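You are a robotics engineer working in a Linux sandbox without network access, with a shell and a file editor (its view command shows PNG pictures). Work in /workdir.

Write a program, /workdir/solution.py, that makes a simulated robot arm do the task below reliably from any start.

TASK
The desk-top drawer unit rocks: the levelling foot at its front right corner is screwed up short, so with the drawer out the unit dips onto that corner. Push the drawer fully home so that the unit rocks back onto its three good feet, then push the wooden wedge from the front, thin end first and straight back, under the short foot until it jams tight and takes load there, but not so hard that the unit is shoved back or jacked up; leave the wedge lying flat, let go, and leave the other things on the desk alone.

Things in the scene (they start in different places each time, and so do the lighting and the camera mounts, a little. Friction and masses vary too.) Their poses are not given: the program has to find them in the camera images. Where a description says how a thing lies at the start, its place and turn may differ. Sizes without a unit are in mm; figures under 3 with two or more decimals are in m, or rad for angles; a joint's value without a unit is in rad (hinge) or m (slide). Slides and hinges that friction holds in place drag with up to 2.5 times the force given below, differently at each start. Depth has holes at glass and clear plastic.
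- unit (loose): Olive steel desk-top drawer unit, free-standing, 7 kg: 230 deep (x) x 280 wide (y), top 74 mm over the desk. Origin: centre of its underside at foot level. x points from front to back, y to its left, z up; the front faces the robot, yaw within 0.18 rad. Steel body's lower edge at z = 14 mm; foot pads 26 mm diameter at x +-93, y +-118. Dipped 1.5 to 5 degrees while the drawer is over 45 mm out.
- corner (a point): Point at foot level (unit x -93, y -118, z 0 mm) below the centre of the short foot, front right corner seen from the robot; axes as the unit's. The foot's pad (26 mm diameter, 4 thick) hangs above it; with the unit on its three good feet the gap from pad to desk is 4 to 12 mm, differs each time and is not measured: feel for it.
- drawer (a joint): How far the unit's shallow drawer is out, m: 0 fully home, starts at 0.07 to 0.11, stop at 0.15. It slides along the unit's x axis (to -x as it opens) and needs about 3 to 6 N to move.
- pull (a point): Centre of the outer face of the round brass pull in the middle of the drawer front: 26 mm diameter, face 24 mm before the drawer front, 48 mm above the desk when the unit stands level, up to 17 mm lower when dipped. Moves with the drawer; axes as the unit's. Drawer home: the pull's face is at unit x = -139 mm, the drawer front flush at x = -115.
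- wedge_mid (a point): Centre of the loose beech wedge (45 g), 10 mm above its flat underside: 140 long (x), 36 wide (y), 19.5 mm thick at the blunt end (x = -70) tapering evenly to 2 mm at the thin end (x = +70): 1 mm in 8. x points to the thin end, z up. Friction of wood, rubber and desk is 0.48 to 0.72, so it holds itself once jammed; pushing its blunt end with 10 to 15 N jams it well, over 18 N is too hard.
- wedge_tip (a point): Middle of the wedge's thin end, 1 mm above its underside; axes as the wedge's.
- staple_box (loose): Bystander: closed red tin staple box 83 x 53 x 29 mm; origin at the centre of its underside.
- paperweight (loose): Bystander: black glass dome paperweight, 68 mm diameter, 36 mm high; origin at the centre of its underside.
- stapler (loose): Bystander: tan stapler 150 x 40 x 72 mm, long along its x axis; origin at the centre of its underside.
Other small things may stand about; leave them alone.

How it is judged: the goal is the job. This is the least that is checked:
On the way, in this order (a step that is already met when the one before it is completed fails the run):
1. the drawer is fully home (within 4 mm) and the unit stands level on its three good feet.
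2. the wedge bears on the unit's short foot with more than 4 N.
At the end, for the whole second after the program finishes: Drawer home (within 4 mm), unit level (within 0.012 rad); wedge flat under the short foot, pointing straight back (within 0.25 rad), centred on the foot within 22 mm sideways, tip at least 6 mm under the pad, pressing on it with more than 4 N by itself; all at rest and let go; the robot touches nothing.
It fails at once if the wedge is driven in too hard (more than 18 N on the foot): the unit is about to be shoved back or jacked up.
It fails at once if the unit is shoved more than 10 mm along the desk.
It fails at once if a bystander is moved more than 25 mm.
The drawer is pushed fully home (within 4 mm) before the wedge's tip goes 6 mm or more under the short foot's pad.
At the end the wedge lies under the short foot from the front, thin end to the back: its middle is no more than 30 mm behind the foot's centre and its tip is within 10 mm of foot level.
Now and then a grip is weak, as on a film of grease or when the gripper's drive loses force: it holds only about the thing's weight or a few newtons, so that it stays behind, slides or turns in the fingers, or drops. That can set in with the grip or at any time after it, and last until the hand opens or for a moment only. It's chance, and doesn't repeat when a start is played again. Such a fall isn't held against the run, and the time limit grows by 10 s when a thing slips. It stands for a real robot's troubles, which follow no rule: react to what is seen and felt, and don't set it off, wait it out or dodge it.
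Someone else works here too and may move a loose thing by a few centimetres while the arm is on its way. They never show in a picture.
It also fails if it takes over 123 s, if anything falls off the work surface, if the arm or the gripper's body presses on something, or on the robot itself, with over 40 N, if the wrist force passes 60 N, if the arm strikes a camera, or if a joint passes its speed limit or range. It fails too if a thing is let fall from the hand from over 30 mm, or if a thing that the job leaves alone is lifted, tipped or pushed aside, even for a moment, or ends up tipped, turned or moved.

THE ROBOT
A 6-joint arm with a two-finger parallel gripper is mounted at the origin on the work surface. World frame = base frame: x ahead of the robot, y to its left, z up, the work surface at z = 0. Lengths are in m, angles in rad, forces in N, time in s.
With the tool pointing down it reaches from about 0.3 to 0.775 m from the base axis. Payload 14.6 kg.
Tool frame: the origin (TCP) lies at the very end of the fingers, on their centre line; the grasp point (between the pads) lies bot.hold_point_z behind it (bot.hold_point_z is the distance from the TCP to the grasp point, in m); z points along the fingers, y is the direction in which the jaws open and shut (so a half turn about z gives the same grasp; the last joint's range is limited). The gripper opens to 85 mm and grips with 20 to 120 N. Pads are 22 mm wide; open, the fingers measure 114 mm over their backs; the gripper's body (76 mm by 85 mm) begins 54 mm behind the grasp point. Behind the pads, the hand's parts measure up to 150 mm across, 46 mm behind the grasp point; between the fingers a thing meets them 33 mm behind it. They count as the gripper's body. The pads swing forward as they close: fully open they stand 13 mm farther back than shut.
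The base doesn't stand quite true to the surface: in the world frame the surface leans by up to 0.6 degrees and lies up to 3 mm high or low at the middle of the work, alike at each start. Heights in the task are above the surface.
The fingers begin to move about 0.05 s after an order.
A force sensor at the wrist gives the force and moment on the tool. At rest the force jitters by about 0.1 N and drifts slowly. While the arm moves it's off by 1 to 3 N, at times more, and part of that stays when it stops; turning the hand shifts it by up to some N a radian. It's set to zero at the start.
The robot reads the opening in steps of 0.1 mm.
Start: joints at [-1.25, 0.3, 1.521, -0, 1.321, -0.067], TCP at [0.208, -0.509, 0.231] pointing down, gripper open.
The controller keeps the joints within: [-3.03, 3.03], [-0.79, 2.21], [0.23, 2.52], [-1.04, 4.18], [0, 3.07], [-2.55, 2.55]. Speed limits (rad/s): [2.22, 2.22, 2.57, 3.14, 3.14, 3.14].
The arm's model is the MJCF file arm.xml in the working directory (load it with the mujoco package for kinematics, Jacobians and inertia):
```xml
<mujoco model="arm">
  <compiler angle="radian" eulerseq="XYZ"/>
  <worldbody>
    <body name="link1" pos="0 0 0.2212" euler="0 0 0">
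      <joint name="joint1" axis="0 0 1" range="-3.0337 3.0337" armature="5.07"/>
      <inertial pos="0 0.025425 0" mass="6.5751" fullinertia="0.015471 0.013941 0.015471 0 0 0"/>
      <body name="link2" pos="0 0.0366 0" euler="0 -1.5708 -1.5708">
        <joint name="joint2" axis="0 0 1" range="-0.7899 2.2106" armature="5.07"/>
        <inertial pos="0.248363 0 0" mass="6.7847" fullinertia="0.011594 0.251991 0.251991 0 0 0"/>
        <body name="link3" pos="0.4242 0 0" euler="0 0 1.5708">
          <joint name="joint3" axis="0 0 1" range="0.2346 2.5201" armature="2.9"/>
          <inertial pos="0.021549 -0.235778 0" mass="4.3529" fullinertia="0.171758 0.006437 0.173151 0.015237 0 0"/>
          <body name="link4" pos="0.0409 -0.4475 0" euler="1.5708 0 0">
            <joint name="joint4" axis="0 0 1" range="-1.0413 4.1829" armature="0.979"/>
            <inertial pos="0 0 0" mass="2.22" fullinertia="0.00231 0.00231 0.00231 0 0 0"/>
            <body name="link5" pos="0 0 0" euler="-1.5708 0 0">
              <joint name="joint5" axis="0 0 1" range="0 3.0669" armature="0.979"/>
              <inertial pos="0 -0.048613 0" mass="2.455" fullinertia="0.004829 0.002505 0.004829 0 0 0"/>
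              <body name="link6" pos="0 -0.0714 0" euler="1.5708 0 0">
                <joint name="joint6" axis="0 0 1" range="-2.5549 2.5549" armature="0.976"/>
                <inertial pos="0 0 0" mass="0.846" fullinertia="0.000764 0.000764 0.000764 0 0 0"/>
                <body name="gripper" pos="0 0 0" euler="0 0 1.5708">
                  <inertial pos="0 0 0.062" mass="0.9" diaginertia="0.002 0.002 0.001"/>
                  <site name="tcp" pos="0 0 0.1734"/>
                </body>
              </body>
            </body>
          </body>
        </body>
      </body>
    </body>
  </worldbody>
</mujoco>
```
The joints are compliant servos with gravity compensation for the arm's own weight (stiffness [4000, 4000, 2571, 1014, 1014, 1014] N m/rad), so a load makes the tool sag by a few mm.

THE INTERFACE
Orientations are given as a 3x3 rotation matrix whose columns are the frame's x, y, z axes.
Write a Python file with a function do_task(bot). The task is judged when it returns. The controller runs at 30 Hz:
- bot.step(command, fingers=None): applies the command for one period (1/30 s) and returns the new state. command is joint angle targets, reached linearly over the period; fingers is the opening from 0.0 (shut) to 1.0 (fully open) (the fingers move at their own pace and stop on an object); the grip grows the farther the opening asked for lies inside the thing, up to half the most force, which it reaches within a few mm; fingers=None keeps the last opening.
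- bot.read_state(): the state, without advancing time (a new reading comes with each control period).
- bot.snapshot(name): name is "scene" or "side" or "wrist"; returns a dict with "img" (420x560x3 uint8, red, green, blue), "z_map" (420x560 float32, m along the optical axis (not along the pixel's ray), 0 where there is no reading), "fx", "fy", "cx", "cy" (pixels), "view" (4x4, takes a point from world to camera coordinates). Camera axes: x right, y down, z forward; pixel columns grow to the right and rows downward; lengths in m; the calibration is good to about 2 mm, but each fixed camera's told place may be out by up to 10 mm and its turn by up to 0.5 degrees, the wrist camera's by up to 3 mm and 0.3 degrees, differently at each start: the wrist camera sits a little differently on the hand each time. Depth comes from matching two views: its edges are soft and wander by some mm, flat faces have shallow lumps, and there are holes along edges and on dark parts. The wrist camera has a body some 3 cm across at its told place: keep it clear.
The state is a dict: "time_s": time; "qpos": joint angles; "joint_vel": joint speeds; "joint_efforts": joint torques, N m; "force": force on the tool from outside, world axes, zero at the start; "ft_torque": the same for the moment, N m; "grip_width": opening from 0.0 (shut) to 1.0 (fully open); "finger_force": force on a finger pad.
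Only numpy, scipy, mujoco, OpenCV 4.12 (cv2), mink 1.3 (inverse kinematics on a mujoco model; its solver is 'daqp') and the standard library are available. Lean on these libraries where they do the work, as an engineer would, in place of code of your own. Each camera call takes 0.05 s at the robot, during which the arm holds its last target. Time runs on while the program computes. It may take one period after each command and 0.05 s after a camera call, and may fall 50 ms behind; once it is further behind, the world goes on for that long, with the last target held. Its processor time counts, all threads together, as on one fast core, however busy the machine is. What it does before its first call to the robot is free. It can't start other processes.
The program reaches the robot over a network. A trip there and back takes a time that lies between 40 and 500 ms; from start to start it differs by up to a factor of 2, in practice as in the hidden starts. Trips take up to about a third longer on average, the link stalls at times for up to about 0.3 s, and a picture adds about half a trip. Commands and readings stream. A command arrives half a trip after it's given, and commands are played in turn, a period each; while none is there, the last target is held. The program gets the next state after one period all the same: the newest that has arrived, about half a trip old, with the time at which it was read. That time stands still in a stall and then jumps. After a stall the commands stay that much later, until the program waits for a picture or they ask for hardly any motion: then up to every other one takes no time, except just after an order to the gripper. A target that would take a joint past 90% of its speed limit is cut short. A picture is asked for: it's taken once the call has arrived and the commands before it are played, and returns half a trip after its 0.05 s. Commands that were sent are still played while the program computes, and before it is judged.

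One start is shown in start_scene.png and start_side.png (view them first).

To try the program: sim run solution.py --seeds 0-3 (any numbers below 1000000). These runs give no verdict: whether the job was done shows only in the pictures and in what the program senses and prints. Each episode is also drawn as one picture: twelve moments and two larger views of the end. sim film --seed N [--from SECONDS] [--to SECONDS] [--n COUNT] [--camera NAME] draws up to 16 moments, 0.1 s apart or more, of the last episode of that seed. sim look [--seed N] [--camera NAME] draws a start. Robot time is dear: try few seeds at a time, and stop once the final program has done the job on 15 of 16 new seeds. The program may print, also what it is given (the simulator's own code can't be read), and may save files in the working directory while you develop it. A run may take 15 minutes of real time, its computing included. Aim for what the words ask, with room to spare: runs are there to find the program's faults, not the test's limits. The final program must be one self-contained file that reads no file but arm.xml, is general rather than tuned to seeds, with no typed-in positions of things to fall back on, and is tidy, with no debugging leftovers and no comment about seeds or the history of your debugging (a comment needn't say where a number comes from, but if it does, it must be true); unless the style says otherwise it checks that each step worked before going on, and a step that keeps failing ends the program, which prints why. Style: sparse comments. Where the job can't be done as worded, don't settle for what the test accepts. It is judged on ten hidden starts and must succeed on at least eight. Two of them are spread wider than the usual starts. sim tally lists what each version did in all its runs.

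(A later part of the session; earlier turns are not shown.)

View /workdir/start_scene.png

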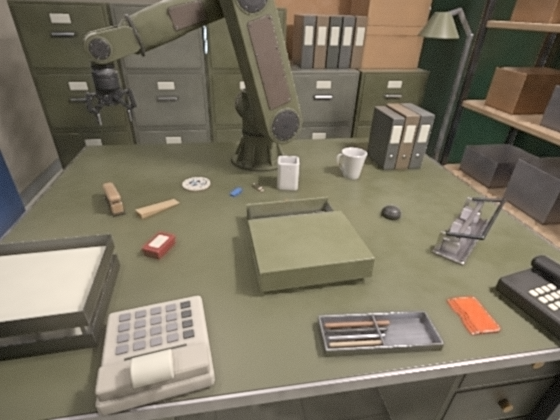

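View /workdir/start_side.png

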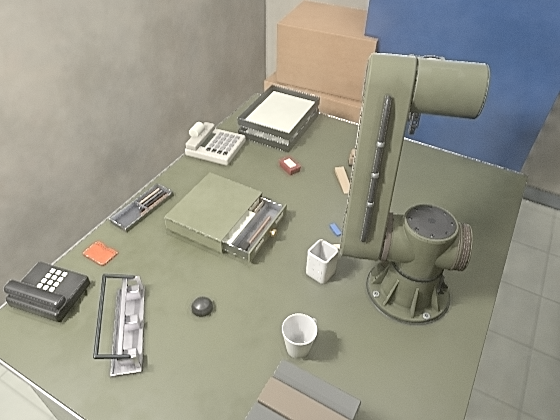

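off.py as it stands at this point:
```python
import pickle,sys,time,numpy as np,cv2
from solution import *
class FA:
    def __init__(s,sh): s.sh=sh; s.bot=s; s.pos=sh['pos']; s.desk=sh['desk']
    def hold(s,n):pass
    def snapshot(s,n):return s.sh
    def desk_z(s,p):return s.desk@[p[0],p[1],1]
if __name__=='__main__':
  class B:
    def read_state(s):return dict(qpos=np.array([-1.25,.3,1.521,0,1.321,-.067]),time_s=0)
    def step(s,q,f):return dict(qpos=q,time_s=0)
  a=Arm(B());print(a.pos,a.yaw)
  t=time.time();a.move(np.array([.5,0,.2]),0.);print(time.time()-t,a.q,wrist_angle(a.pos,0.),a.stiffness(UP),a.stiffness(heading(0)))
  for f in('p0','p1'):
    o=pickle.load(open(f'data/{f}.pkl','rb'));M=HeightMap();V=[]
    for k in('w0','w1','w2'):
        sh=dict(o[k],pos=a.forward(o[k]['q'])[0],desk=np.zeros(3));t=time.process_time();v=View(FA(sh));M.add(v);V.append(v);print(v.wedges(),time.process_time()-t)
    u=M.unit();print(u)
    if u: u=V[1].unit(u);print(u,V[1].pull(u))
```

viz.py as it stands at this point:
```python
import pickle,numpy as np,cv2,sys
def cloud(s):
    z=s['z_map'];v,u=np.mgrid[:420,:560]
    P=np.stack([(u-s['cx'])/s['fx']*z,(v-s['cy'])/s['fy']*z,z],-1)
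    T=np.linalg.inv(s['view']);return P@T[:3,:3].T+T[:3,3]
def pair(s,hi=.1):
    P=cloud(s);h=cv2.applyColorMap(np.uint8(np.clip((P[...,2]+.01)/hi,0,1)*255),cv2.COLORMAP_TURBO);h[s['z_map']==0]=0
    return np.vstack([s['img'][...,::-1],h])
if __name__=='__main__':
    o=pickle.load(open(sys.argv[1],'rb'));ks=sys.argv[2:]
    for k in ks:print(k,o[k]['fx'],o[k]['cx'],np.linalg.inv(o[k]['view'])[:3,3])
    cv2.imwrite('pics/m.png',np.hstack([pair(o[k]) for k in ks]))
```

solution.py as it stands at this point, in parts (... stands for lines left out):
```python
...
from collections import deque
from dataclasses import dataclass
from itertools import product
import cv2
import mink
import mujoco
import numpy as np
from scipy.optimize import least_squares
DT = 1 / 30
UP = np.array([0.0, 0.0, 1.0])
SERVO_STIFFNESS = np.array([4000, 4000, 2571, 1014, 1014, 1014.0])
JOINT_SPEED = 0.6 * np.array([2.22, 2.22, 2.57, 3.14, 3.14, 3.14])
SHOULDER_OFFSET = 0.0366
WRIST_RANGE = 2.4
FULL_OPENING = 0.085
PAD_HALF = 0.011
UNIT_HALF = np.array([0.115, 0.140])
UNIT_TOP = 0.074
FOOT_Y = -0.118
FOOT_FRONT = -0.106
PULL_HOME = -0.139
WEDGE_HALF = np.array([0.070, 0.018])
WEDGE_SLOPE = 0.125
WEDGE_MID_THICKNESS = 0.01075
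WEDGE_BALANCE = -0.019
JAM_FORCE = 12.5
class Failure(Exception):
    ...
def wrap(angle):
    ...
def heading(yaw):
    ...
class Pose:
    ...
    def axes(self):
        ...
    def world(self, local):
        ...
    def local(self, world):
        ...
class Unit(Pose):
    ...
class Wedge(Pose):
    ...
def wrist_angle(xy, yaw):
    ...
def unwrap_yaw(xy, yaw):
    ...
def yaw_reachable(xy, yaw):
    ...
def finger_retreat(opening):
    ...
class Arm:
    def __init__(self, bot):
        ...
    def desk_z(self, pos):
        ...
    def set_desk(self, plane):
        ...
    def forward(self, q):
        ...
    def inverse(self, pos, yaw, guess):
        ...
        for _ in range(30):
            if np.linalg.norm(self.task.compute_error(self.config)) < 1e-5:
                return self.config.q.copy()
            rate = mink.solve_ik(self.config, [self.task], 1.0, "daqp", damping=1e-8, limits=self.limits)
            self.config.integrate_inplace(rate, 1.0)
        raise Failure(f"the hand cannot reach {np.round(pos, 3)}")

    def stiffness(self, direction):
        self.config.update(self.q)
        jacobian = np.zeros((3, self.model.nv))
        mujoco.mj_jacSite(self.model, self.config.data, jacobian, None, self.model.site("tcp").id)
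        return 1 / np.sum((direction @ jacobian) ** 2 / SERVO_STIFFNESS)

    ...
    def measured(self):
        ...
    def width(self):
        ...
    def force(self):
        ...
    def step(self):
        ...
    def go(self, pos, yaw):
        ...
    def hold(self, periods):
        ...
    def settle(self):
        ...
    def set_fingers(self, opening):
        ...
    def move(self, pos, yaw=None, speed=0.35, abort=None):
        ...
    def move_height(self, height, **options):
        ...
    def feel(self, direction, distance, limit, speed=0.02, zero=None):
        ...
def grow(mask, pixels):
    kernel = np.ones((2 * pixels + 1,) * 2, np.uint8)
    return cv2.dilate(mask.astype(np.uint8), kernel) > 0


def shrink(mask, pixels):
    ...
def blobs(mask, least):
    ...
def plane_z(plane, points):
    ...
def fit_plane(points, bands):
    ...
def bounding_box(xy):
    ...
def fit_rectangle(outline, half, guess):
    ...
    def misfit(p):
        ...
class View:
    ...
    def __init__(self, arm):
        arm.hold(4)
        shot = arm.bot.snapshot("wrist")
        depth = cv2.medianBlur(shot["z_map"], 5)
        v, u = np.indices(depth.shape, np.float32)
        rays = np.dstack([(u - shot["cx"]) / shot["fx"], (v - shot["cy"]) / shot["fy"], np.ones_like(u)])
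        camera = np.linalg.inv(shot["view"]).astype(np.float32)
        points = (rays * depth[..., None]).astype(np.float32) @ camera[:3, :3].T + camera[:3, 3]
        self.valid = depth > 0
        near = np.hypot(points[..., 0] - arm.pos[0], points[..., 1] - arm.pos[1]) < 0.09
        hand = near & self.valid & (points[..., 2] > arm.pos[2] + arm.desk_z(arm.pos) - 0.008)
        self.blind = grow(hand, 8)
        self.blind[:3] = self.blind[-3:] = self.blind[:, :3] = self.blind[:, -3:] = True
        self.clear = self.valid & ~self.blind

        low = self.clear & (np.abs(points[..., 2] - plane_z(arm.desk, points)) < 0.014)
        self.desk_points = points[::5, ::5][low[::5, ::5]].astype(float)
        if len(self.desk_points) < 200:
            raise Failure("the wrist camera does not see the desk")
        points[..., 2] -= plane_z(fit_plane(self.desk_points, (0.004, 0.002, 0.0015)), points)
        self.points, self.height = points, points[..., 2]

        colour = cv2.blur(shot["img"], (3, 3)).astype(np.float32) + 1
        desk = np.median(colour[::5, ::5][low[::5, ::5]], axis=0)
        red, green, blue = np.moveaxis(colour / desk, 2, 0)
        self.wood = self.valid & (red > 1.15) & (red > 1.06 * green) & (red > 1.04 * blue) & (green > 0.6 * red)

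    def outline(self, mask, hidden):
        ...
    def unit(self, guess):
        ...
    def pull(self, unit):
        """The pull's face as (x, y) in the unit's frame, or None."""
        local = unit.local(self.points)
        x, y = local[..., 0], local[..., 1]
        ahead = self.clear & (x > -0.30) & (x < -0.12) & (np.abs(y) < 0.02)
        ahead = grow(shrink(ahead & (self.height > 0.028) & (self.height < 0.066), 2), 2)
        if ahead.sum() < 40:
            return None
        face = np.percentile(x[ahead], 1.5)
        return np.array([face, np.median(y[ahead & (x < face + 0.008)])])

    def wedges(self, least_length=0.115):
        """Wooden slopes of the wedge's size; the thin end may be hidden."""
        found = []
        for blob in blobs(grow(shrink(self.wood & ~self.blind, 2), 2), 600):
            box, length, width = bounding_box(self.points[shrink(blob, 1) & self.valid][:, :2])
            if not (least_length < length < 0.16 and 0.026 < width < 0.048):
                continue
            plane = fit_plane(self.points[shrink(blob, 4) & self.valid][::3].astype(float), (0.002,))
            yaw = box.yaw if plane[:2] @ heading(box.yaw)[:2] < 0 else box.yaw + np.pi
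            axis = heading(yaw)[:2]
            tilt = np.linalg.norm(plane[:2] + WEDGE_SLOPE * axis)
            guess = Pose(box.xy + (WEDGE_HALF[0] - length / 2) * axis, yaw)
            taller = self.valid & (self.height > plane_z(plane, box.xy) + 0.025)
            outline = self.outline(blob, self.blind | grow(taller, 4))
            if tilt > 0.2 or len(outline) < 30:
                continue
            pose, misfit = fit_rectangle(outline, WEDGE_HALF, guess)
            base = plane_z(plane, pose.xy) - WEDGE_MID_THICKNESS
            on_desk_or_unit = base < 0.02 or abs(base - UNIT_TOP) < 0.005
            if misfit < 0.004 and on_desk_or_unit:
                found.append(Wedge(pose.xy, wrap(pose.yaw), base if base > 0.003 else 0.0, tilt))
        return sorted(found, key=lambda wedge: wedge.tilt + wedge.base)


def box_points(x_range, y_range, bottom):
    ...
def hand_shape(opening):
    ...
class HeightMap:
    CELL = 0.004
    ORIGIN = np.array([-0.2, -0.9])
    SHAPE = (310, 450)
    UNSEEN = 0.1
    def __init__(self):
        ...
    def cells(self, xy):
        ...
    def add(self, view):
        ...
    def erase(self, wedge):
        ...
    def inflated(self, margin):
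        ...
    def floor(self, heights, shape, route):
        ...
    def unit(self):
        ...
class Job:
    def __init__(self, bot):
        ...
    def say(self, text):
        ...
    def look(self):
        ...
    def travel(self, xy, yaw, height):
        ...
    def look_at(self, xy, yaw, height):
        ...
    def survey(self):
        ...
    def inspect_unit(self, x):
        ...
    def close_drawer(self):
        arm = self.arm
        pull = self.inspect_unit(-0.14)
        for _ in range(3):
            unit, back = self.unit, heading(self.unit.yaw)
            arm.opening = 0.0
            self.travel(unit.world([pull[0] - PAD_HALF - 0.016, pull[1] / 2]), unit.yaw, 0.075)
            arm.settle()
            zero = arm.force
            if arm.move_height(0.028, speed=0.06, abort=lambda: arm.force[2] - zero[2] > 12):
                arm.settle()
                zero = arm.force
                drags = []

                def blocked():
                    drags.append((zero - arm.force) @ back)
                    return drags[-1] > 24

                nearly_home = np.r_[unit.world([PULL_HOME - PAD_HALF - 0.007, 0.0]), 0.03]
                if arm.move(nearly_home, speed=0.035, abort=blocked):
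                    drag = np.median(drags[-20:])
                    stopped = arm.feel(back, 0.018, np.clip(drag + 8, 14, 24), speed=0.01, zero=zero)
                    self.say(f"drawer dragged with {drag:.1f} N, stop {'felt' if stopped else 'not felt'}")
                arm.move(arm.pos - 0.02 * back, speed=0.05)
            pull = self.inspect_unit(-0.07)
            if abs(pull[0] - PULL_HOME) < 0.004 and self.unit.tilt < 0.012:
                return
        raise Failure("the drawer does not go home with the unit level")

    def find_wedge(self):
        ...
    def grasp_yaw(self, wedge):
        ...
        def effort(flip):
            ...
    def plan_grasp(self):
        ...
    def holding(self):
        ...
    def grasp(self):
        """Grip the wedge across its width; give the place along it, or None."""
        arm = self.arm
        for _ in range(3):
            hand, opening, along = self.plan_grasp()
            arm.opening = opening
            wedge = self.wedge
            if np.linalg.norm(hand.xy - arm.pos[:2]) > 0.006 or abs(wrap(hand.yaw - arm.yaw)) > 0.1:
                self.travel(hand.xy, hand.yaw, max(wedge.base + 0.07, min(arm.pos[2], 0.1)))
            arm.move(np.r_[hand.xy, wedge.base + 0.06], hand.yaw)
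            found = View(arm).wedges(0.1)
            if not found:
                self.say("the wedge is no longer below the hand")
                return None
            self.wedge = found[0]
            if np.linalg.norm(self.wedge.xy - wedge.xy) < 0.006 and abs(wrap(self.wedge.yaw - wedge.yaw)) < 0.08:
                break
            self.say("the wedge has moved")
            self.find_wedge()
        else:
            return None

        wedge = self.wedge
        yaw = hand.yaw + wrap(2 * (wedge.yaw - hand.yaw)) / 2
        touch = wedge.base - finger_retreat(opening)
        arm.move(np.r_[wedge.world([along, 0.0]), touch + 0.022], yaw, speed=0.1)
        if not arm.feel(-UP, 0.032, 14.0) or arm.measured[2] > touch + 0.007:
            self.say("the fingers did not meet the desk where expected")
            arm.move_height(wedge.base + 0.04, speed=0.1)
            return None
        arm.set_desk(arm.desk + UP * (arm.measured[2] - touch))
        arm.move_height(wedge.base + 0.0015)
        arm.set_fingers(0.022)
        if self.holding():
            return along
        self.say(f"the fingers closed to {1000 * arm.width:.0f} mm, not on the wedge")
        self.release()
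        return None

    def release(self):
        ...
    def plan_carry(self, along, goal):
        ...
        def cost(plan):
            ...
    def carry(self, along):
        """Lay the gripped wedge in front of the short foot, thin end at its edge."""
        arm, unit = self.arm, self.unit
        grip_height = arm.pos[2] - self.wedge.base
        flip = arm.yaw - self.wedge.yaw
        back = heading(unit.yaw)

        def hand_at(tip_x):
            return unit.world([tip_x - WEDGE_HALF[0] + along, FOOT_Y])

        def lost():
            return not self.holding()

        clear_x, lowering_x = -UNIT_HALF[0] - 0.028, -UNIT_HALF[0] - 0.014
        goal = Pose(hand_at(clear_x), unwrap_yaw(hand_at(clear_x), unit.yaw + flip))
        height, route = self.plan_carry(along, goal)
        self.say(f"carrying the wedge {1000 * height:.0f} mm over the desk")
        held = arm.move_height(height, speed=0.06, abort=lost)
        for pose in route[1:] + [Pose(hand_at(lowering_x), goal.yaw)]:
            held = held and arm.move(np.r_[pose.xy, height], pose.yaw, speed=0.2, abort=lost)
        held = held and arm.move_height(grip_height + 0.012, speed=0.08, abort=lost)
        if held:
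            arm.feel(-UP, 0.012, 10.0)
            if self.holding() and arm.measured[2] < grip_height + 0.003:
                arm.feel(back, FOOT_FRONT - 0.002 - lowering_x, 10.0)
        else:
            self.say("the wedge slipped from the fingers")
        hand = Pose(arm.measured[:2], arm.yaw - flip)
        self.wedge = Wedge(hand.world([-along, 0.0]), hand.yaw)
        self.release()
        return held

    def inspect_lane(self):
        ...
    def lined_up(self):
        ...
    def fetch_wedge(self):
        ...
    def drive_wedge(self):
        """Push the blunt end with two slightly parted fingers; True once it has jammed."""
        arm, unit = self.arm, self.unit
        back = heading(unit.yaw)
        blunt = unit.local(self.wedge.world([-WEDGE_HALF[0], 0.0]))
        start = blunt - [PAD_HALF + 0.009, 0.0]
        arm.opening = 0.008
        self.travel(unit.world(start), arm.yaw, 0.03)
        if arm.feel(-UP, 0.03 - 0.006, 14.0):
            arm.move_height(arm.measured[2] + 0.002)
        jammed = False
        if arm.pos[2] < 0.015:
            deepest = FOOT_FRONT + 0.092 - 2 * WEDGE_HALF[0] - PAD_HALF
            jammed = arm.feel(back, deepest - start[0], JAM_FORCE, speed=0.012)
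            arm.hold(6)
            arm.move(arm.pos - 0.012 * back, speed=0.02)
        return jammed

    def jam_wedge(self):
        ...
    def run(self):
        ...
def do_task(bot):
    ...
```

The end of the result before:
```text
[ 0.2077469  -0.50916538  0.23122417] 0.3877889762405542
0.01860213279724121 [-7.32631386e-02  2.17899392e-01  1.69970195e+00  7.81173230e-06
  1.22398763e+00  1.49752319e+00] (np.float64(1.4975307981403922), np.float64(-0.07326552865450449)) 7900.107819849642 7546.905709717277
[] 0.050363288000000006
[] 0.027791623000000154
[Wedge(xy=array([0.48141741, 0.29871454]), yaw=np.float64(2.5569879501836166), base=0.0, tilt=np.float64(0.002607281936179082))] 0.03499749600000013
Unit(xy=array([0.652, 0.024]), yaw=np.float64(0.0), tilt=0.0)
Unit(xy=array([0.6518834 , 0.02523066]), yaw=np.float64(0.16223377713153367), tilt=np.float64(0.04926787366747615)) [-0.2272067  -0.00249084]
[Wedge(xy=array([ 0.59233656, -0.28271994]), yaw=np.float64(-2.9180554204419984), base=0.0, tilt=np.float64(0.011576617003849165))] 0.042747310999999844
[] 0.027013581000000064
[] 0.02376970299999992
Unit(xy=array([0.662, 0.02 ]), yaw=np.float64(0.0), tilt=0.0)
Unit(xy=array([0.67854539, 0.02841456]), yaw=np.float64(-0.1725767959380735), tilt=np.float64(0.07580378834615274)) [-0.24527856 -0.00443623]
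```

```bash
cd /workdir; cat solution.py rec.txt > dbg.py; sim run dbg.py --seeds 0-1
```

```text
seed 0: ran (37.07 s)
  peaks (forces smoothed over 0.04 s; joint_speed as a share of its limit): {'wrist_N': 33.7, 'joint_speed': 0.55}
  printed:
      9.6 s: drawer 106.2 mm out, unit tilted 0.075 rad
     17.7 s: drawer dragged with 4.1 N, stop felt
     19.8 s: drawer 7.6 mm out, unit tilted 0.000 rad
     25.4 s: drawer dragged with -0.1 N, stop felt
     27.4 s: drawer 5.4 mm out, unit tilted 0.001 rad
     33.3 s: drawer dragged with -0.1 N, stop felt
     35.3 s: drawer 4.6 mm out, unit tilted 0.001 rad
     35.3 s: giving up: the drawer does not go home with the unit level
    data/r68794.pkl
seed 1: ran (35.47 s)
  peaks (forces smoothed over 0.04 s; joint_speed as a share of its limit): {'wrist_N': 34.37, 'joint_speed': 0.45}
  printed:
      9.5 s: drawer 87.5 mm out, unit tilted 0.049 rad
     17.1 s: drawer dragged with 6.1 N, stop felt
     19.0 s: drawer 9.4 mm out, unit tilted 0.001 rad
     24.4 s: drawer dragged with 0.1 N, stop felt
     26.4 s: drawer 6.2 mm out, unit tilted 0.000 rad
     31.7 s: drawer dragged with 0.3 N, stop felt
     33.7 s: drawer 5.6 mm out, unit tilted 0.001 rad
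     33.7 s: giving up: the drawer does not go home with the unit level
    data/r05584.pkl
seed 0 drawn, picture: /workdir/pics/film_4_0.png
seed 1 drawn, picture: /workdir/pics/film_4_1.png
2 run
```

```bash
cd /workdir; cat > plot.py <<'E'
from off import *
def load(f):
    o=pickle.load(open(f,'rb'))
    class B:
        def read_state(s):return dict(qpos=np.array([-1.25,.3,1.521,0,1.321,-.067]),time_s=0)
    a=Arm(B());a.desk=o['desk'];U=Pose(*o['unit'])
    L=o['log'];t=np.array([l[2]['time_s'] for l in L])
    def loc(q):p=a.forward(q)[0];return np.r_[U.local(p),p[2]]*1e3
    c=np.array([loc(l[0]) for l in L]);m=np.array([loc(l[2]['qpos']) for l in L])
    F=np.array([np.r_[l[2]['force'][:2]@U.axes,l[2]['force'][2]] for l in L]);w=np.array([l[2]['grip_width']*85 for l in L])
    return o,t,c,m,F,w
if __name__=='__main__':
    np.set_printoptions(precision=1,suppress=True,linewidth=200,floatmode='fixed')
    o,t,c,m,F,w=load(sys.argv[1]);a,b,n=map(float,sys.argv[2:5])
    for i in np.where((t>a)&(t<b))[0][::int(n)]:print('%.2f'%t[i],c[i],m[i],F[i],'%.1f'%w[i])
E
python plot.py data/r68794.pkl 11 18.2 4;python plot.py data/r68794.pkl 31 34 4
cat > sh.py <<'E'
from off import *
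from viz import pair
o=pickle.load(open(sys.argv[1],'rb'));print([(i,round(s['t'],1)) for i,s in enumerate(o['shots'])])
cv2.imwrite('pics/m.png',np.hstack([pair(o['shots'][int(k)]) for k in sys.argv[2:]]))
E
python sh.py data/r68794.pkl 6 7 9
```

View /workdir/pics/m.png

View /workdir/pics/film_4_0.png

```text
11.02 [-272.4   -2.2   82.4] [-267.8   -2.9   94.8] [ 0.5 -0.7 -2.7] 0.0
11.15 [-272.4   -2.2   75.5] [-274.5   -2.5   82.0] [-1.2 -0.5 -4.7] 0.0
11.27 [-272.4   -2.2   75.0] [-273.1   -2.3   80.1] [ 1.3 -0.5  0.3] 0.0
11.38 [-272.4   -2.2   75.0] [-272.9   -2.3   74.3] [ 0.8 -0.8 -2.7] 0.0
11.55 [-272.4   -2.2   75.0] [-272.8   -2.3   74.5] [ 1.8 -0.0  0.1] 0.0
11.67 [-272.4   -2.2   74.1] [-272.7   -2.3   74.6] [ 1.4 -0.5  0.1] 0.0
11.82 [-272.4   -2.2   67.7] [-272.7   -2.3   74.6] [ 1.8 -0.4  0.4] 0.0
11.95 [-272.4   -2.2   57.3] [-272.4   -2.2   70.7] [ 2.7 -0.4  0.7] 0.0
12.07 [-272.4   -2.2   45.7] [-272.5   -2.2   62.7] [ 2.0 -0.6 -0.3] 0.0
12.21 [-272.4   -2.2   35.3] [-272.5   -2.3   52.0] [ 1.6 -0.7  0.2] 0.0
12.35 [-272.4   -2.2   28.9] [-272.7   -2.3   39.5] [ 1.9  0.0 -0.2] 0.0
12.47 [-272.4   -2.2   28.0] [-273.0   -2.4   31.6] [-1.6 -1.3  2.8] 0.0
12.61 [-272.4   -2.2   28.0] [-272.9   -2.4   27.2] [ 1.9 -0.1 -1.2] 0.0
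12.72 [-272.4   -2.2   28.0] [-272.9   -2.4   27.4] [ 1.5 -0.1  0.2] 0.0
12.88 [-271.8   -2.2   28.0] [-272.7   -2.3   27.7] [ 1.5 -0.0  0.0] 0.0
13.02 [-270.2   -2.2   28.0] [-272.6   -2.3   27.7] [ 1.8 -0.2  0.0] 0.0
13.15 [-267.7   -2.1   28.1] [-271.4   -2.3   27.7] [ 1.8 -0.4 -0.0] 0.0
13.28 [-264.3   -2.1   28.1] [-269.3   -2.2   27.7] [ 1.2 -0.8 -0.2] 0.0
13.42 [-260.2   -2.0   28.2] [-266.2   -2.2   27.8] [ 1.0 -0.1  0.1] 0.0
13.53 [-255.4   -2.0   28.3] [-262.9   -2.2   27.9] [ 1.3  0.2 -0.4] 0.0
13.68 [-250.0   -1.9   28.4] [-258.1   -2.1   27.9] [ 1.8 -0.2 -0.0] 0.0
13.82 [-244.1   -1.8   28.5] [-253.6   -2.1   27.8] [-6.5 -0.5  5.0] -0.0
13.94 [-237.8   -1.7   28.6] [-248.5   -2.0   27.9] [-5.7 -1.2  5.3] 0.0
14.07 [-231.2   -1.6   28.7] [-242.8   -1.9   28.0] [-5.1 -0.8  5.1] 0.0
14.20 [-224.4   -1.5   28.8] [-236.3   -1.8   28.2] [-5.0 -1.2  4.9] 0.0
14.33 [-217.4   -1.4   29.0] [-229.6   -1.8   28.3] [-5.0 -1.4  5.2] 0.0
14.48 [-210.4   -1.3   29.1] [-221.9   -1.6   28.4] [-5.1 -1.4  5.0] 0.0
14.62 [-203.5   -1.1   29.2] [-214.9   -1.5   28.5] [-4.8 -1.7  4.6] 0.0
14.72 [-196.7   -1.0   29.3] [-209.6   -1.4   28.6] [-4.9 -1.8  4.9] 0.0
14.88 [-190.2   -0.9   29.4] [-201.0   -1.3   28.8] [-4.9 -1.8  4.3] 0.0
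15.01 [-184.0   -0.8   29.5] [-194.7   -1.1   28.9] [-5.0 -0.5  4.6] 0.0
15.11 [-178.2   -0.7   29.6] [-189.8   -1.0   29.0] [-3.4  0.4  3.6] 0.0
15.28 [-173.0   -0.7   29.7] [-182.2   -0.9   29.0] [-2.5 -0.9  1.3] 0.0
15.41 [-168.3   -0.6   29.8] [-176.6   -0.9   29.0] [-2.6 -1.8  1.5] 0.0
15.54 [-164.3   -0.5   29.9] [-171.7   -0.9   29.1] [-2.7 -2.3  0.8] 0.0
15.68 [-161.2   -0.5   29.9] [-167.1   -0.9   29.1] [-2.1 -2.2  0.5] 0.0
15.82 [-158.8   -0.4   30.0] [-163.6   -0.8   29.1] [-2.8 -2.8  0.4] 0.0
15.93 [-157.5   -0.4   30.0] [-161.1   -0.9   29.1] [-1.9 -2.5  0.2] 0.0
16.05 [-157.2   -0.4   30.0] [-159.4   -0.8   29.1] [-2.9 -3.2  0.1] 0.0
16.20 [-157.2   -0.4   30.0] [-158.3   -0.8   29.1] [-1.8 -3.1 -0.2] 0.0
16.34 [-156.9   -0.4   30.0] [-158.2   -0.8   29.2] [-1.5 -2.6 -0.6] 0.0
16.46 [-155.5   -0.4   30.0] [-158.2   -0.8   29.2] [-1.4 -2.6 -0.5] 0.0
16.62 [-154.6   -0.4   30.0] [-157.7   -0.8   29.1] [-3.2 -2.6  1.9] 0.0
16.74 [-153.4   -0.4   30.0] [-156.3   -0.8   29.2] [-2.7 -2.6  0.3] 0.0
16.88 [-152.3   -0.4   30.0] [-155.4   -0.8   29.2] [-2.5 -2.3  0.9] 0.0
17.00 [-151.3   -0.4   30.0] [-154.2   -0.8   29.2] [-2.5 -2.9  0.4] 0.0
17.14 [-150.0   -0.4   30.0] [-153.1   -0.8   29.2] [-2.6 -2.3  0.9] 0.0
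17.27 [-149.0   -0.4   30.0] [-152.0   -0.8   29.2] [-2.4 -2.6  0.9] 0.0
17.42 [-147.9   -0.4   30.0] [-150.8   -0.8   29.2] [-2.8 -3.0 -0.5] 0.0
17.55 [-147.0   -0.4   30.0] [-149.7   -0.8   29.2] [-2.8 -2.9  0.5] 0.0
17.67 [-145.8   -0.4   30.0] [-149.1   -0.8   29.1] [-12.1  -3.2   8.2] 0.0
17.78 [-147.1   -0.4   30.0] [-149.1   -0.8   29.1] [-23.3  -3.6  16.2] 0.0
17.94 [-154.6   -0.4   30.0] [-149.2   -0.8   29.1] [-24.6  -4.1  17.0] 0.0
18.06 [-163.1   -0.4   30.0] [-150.3   -0.6   29.4] [ 2.7 -0.5 -0.3] 0.0
31.03 [-171.0   -0.9   28.0] [-171.7   -1.0   27.4] [ 1.4 -0.6  0.1] 0.0
31.18 [-166.5   -0.9   28.7] [-171.6   -1.0   27.5] [ 1.5 -0.5  0.2] 0.0
31.32 [-160.1   -0.9   29.5] [-169.0   -1.0   27.9] [ 1.8 -0.2 -0.1] 0.0
31.44 [-156.8   -0.9   30.0] [-163.6   -1.0   28.7] [-0.6 -1.4  0.3] 0.0
31.58 [-156.8   -0.9   30.0] [-157.5   -0.9   29.5] [ 2.5 -0.3 -0.1] 0.0
31.72 [-156.8   -0.9   30.0] [-156.9   -0.9   29.6] [ 1.4 -0.2  0.0] 0.0
31.82 [-156.8   -0.9   30.0] [-157.1   -1.0   29.5] [ 1.6 -0.3  0.3] 0.0
31.82 [-155.5   -0.8   30.0] [-157.1   -1.0   29.5] [ 1.6 -0.3  0.3] 0.0
32.11 [-154.6   -0.8   30.0] [-157.2   -0.9   29.5] [ 1.5 -0.3  0.0] 0.0
32.24 [-153.8   -0.8   30.0] [-156.1   -0.9   29.6] [ 1.4 -0.2 -0.2] 0.0
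32.38 [-152.7   -0.8   30.0] [-154.8   -0.9   29.6] [ 1.6 -0.3 -0.1] 0.0
32.51 [-151.9   -0.8   30.0] [-154.1   -0.9   29.5] [ 1.4 -0.1 -0.0] 0.0
32.62 [-150.6   -0.8   30.0] [-153.1   -0.9   29.5] [ 1.7 -0.7  0.1] 0.0
32.78 [-149.7   -0.8   30.0] [-151.7   -0.9   29.5] [ 1.4 -0.7  0.5] 0.0
32.92 [-148.3   -0.8   30.0] [-150.7   -0.9   29.5] [ 1.4 -0.5  0.2] 0.0
33.04 [-147.6   -0.8   30.0] [-149.5   -0.9   29.5] [ 1.4 -0.4  0.0] 0.0
33.17 [-146.5   -0.8   30.0] [-149.1   -0.9   29.5] [-9.6 -0.6  8.4] 0.0
33.31 [-146.5   -0.8   30.0] [-149.1   -0.9   29.4] [-21.5  -1.0  17.9] 0.0
33.45 [-151.6   -0.8   30.0] [-149.2   -0.9   29.4] [-19.9  -1.3  16.2] 0.0
33.56 [-161.3   -0.9   30.0] [-149.3   -0.9   29.5] [ 1.1 -0.9  1.5] 0.0
33.70 [-166.5   -0.9   30.0] [-156.1   -0.9   29.6] [ 2.0 -0.0  0.4] 0.0
33.84 [-166.5   -0.9   40.9] [-165.9   -1.0   29.5] [ 1.8 -0.7  0.1] 0.0
33.98 [-166.5   -0.9   64.9] [-167.7   -1.1   31.6] [ 2.3 -0.3  0.1] 0.0
[(0, 0.0), (1, 1.9), (2, 3.4), (3, 4.8), (4, 6.2), (5, 7.6), (6, 9.6), (7, 19.8), (8, 27.4), (9, 35.3)]
```

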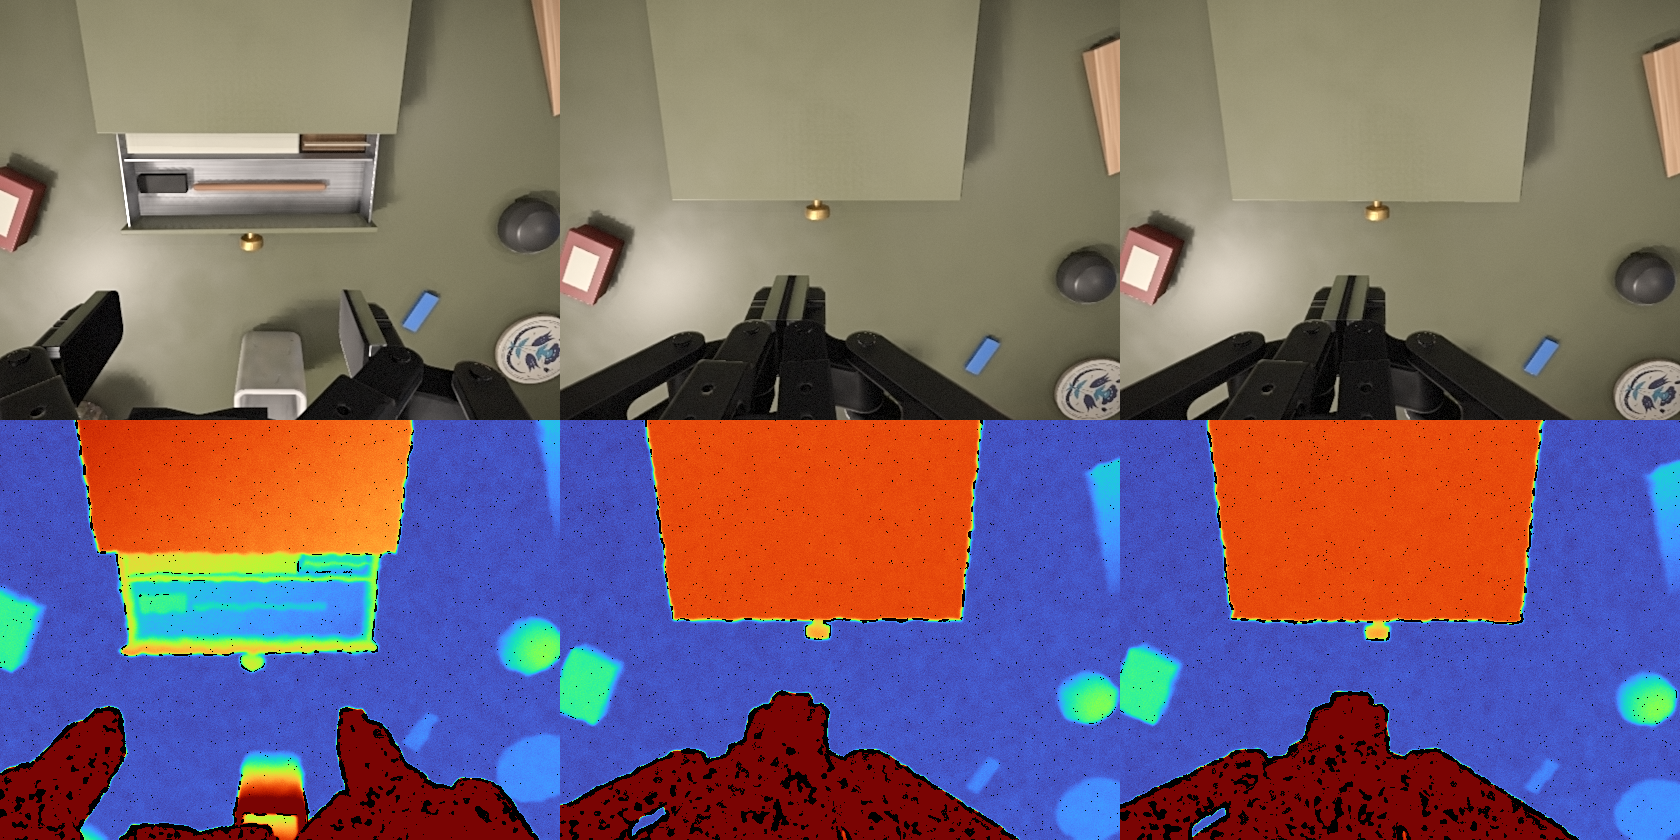

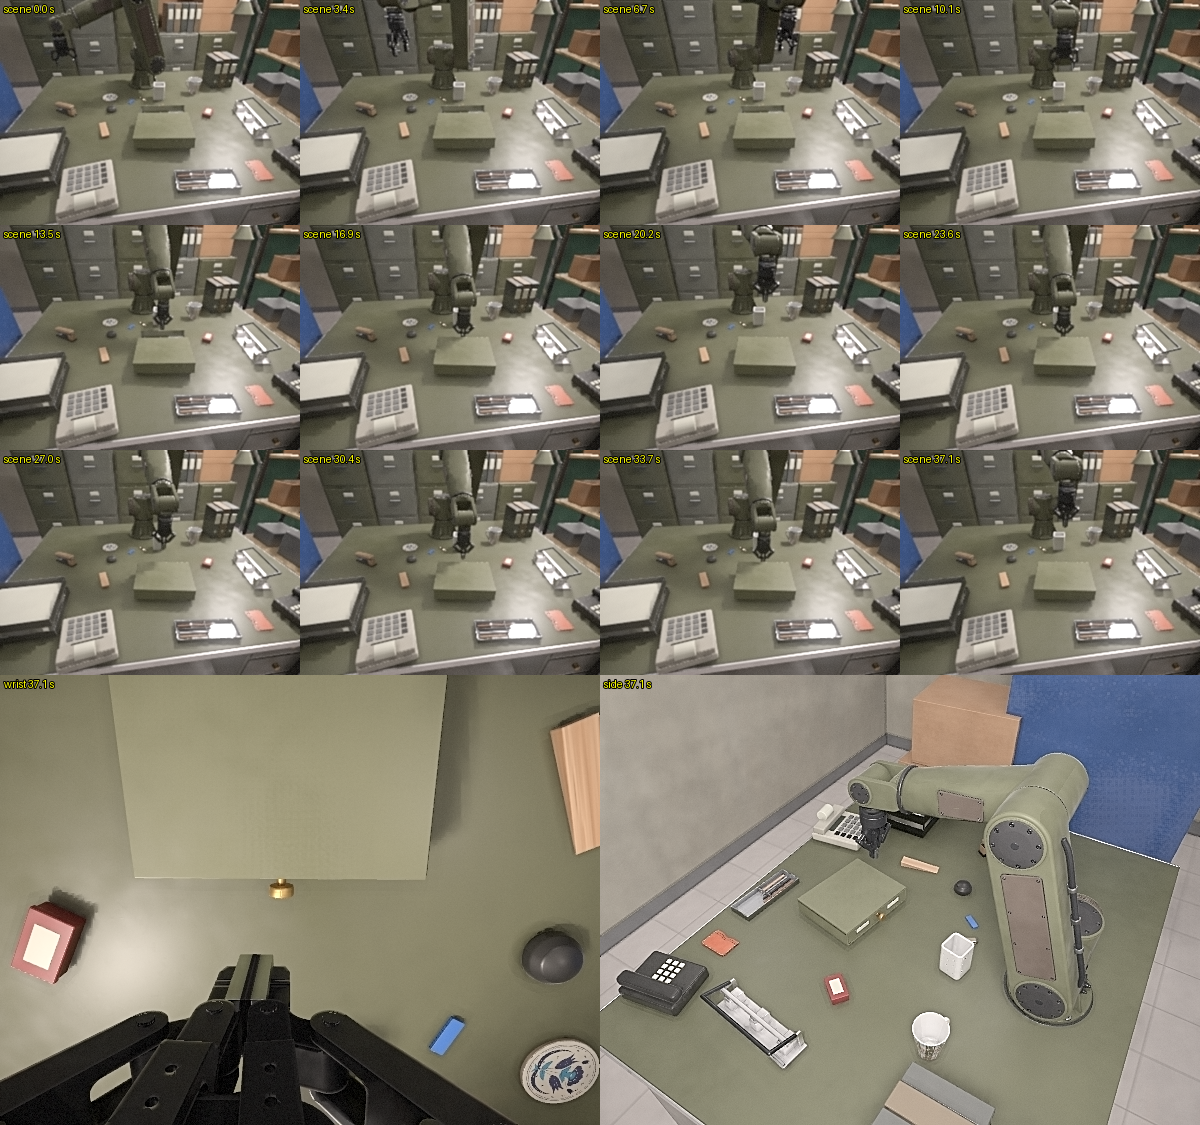

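```bash
cd /workdir; cat > ed.py <<'E'
import re
s=open('solution.py').read()
def rep(a,b):
    global s
    assert s.count(a)==1,(s.count(a),a); s=s.replace(a,b)
def between(a,b,new):
    global s
    i=s.index(a); j=s.index(b,i); s=s[:i]+new+s[j:]
def save(): open('solution.py','w').write(s); open('dbg.py','w').write(s+open('rec.txt').read())
E
cat > e1.py <<'E'
from ed import *
between("    def stiffness(","    @property",'''    def compliance(self):
        """Sag of the TCP per newton, from the servos' stiffness."""
        self.config.update(self.q)
        jacobian = np.zeros((3, self.model.nv))
        mujoco.mj_jacSite(self.model, self.config.data, jacobian, None, self.model.site("tcp").id)
        return jacobian / SERVO_STIFFNESS @ jacobian.T

''')
between("    def feel(","# ------",'''    def tare(self):
        self.settle()
        return self.force

    def feel(self, direction, distance, limit, cap, zero=None, speed=0.02):
        """Advance until the resistance reaches limit; False if it never does.

        The target leads the last position read by no more than the servos turn
        into the force cap, so late readings cannot cause an overload.
        """
        rest = self.tare()
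        zero = rest if zero is None else zero
        start, origin = self.pos, self.measured
        stiffness = direction @ np.linalg.solve(self.compliance(), direction)
        lead, inching = cap / stiffness, 4.0 / stiffness
        sent, fresh = 0.0, True
        while True:
            moved = (self.measured - origin) @ direction
            if min((zero - f) @ direction for f in list(self.forces)[-2:]) >= limit:
                return True
            if moved >= distance - 0.0005:
                return False
            if sent > moved + lead + 0.004:
                raise Failure("the arm is blocked but the wrist feels nothing")
            sent = max(sent + inching * DT * fresh, min(sent + speed * DT, moved + lead, distance))
            fresh = self.go(start + sent * direction, self.yaw)

    def press(self, direction, force, zero):
        """Raise the push to force in steps, with no side load; give the push reached."""
        for _ in range(25):
            self.hold(8)
            error = force * direction - (zero - self.tare())
            if error @ direction < 0.7 and np.linalg.norm(np.cross(error, direction)) < 2.0:
                break
            self.go(self.pos + self.compliance() @ error, self.yaw)
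        return (zero - self.force) @ direction


''')
rep("        self.points, self.height = points, points[..., 2]\n","        self.points, self.height = points, points[..., 2]\n        self.eye = camera[:3, 3] - UP * arm.desk_z(camera[:3, 3])\n")
rep("& (green > 0.6 * red)\n","& (green > 0.6 * red)\n        self.brass = self.valid & (red > 1.25 * blue)\n")
between("        local = unit.local(self.points)\n        x, y","    def wedges",'''        local = unit.local(self.points)
        x, y = local[..., 0], local[..., 1]
        ahead = self.clear & self.brass & (x > -0.30) & (x < -0.12) & (np.abs(y) < 0.025) & (self.height > 0.012)
        knob = min(blobs(grow(shrink(ahead, 1), 1), 60), key=lambda blob: np.median(x[blob]), default=None)
        if knob is None:
            return None
        # Depth is soft at the rim, so the rim is taken from the colour outline at the knob's top.
        points = self.points[knob]
        top = np.percentile(points[:, 2], 95)
        rays = points - self.eye
        rim = unit.local(self.eye + rays * ((top - self.eye[2]) / rays[:, 2:]))
        return np.array([np.percentile(rim[:, 0], 2), np.median(rim[:, 1])])

''')
rep("            arm.settle()\n            zero = arm.force\n            if arm.move_h","            zero = arm.tare()\n            if arm.move_h")
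rep("                arm.settle()\n                zero = arm.force\n","                zero = arm.tare()\n")
rep("arm.feel(back, 0.018, np.clip(drag + 8, 14, 24), speed=0.01, zero=zero)","arm.feel(back, 0.018, min(drag + 6, 22), cap=np.clip(drag + 10, 14, 22), zero=zero)")
rep("arm.feel(-UP, 0.032, 14.0)","arm.feel(-UP, 0.032, 6.0, cap=20.0)")
rep("arm.feel(-UP, 0.012, 10.0)","arm.feel(-UP, 0.012, 5.0, cap=18.0)")
rep("lowering_x, 10.0)","lowering_x, 8.0, cap=14.0)")
rep("0.03 - 0.006, 14.0)","0.03 - 0.006, 5.0, cap=20.0)")
rep("""            jammed = arm.feel(back, deepest - start[0], JAM_FORCE, speed=0.012)
            arm.hold(6)
""","""            zero = arm.tare()
            if arm.feel(back, deepest - start[0], 4.0, cap=JAM_FORCE, zero=zero):
                push = arm.press(back, JAM_FORCE, zero)
                self.say(f"pushed the wedge with {push:.1f} N")
                jammed = push > 10.0
""")
rep("""    kernel = np.ones((2 * pixels + 1,) * 2, np.uint8)
""","""    kernel = cv2.getStructuringElement(cv2.MORPH_ELLIPSE, (2 * pixels + 1,) * 2)
""")
save()
E
python e1.py; cat > o2.py <<'E'
from off import *
for f in sys.argv[1:]:
    o=pickle.load(open(f,'rb'));M=HeightMap()
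    for sh in o['shots']:
        t=time.process_time();v=View(FA(sh))
        if sh['unit'] is None: M.add(v);print('W',v.wedges(),M.unit(),time.process_time()-t);continue
        u=v.unit(Pose(*sh['unit']));print(round(sh['t'],1),u,u and v.pull(u),v.wedges(.04),time.process_time()-t)
E
python o2.py data/r*.pkl
```

```text
W [] None 0.030621966
W [] None 0.036617654999999916
W [] None 0.027112883999999893
W [] Unit(xy=array([0.65324908, 0.00442381]), yaw=np.float64(0.12970256137769187), tilt=0.0) 0.0264845600000001
W [Wedge(xy=array([0.4787039 , 0.29832068]), yaw=np.float64(2.545001437683922), base=0.0, tilt=np.float64(0.0163877594562808))] Unit(xy=array([0.65345947, 0.02124324]), yaw=np.float64(0.16514867788729326), tilt=0.0) 0.032112251000000036
W [Wedge(xy=array([0.4811479 , 0.29736765]), yaw=np.float64(2.534833121955856), base=0.0, tilt=np.float64(0.005818917035542761))] Unit(xy=array([0.65443445, 0.02073247]), yaw=np.float64(0.15037142949920224), tilt=0.0) 0.03324085599999993
9.5 Unit(xy=array([0.65129969, 0.02814614]), yaw=np.float64(0.16883703288997218), tilt=np.float64(0.04941534220531445)) [-0.2224828 -0.0019351] [] 0.04262041399999994
19.0 Unit(xy=array([0.65107064, 0.02737997]), yaw=np.float64(0.16307051908079578), tilt=np.float64(0.000513079530568258)) [-0.13764834 -0.00092941] [Wedge(xy=array([0.47575331, 0.30467199]), yaw=np.float64(2.628344436095791), base=0.0, tilt=np.float64(0.005751682278437762))] 0.05061423500000006
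26.4 Unit(xy=array([0.65129605, 0.02780208]), yaw=np.float64(0.16538494039492282), tilt=np.float64(0.00047515236349920904)) [-0.13821398 -0.00117399] [Wedge(xy=array([0.47582216, 0.30458923]), yaw=np.float64(2.627930788244301), base=0.0, tilt=np.float64(0.04658786313790069))] 0.04704617099999986
33.7 Unit(xy=array([0.65160185, 0.02765149]), yaw=np.float64(0.16227575538357503), tilt=np.float64(0.0009655575097473997)) [-0.13828625 -0.0016794 ] [Wedge(xy=array([0.47699394, 0.30508355]), yaw=np.float64(2.5931468457019857), base=0.0, tilt=np.float64(0.037518422776702316))] 0.04666092199999983
W [] None 0.02566861000000009
W [] None 0.029900110999999896
W [Wedge(xy=array([ 0.59073369, -0.28343769]), yaw=np.float64(-2.9248393169980957), base=0.0, tilt=np.float64(0.011889363250073606))] None 0.04032774100000003
W [] None 0.02435209099999991
W [] Unit(xy=array([0.67832428, 0.02394594]), yaw=np.float64(-0.16514874446632088), tilt=0.0) 0.024073043000000016
W [] Unit(xy=array([0.67872217, 0.02402422]), yaw=np.float64(-0.17759609308524205), tilt=0.0) 0.023221425000000018
9.6 Unit(xy=array([0.67565604, 0.02938813]), yaw=np.float64(-0.17649380415952312), tilt=np.float64(0.0752691355599209)) [-0.24404188 -0.0047249 ] [] 0.04778402100000001
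19.8 Unit(xy=array([0.6762274 , 0.02929251]), yaw=np.float64(-0.17548944704759695), tilt=np.float64(0.0002965209829940151)) [-0.1384388  -0.00220029] [] 0.03989070199999989
27.4 Unit(xy=array([0.67569431, 0.029382  ]), yaw=np.float64(-0.17056281762007322), tilt=np.float64(0.0006539846734613873)) [-0.13794664 -0.00137206] [] 0.040544631000000164
35.3 Unit(xy=array([0.67565313, 0.02949764]), yaw=np.float64(-0.17533481232660023), tilt=np.float64(0.0004973905920543709)) [-0.13834876 -0.00248545] [] 0.042129077000000015
```

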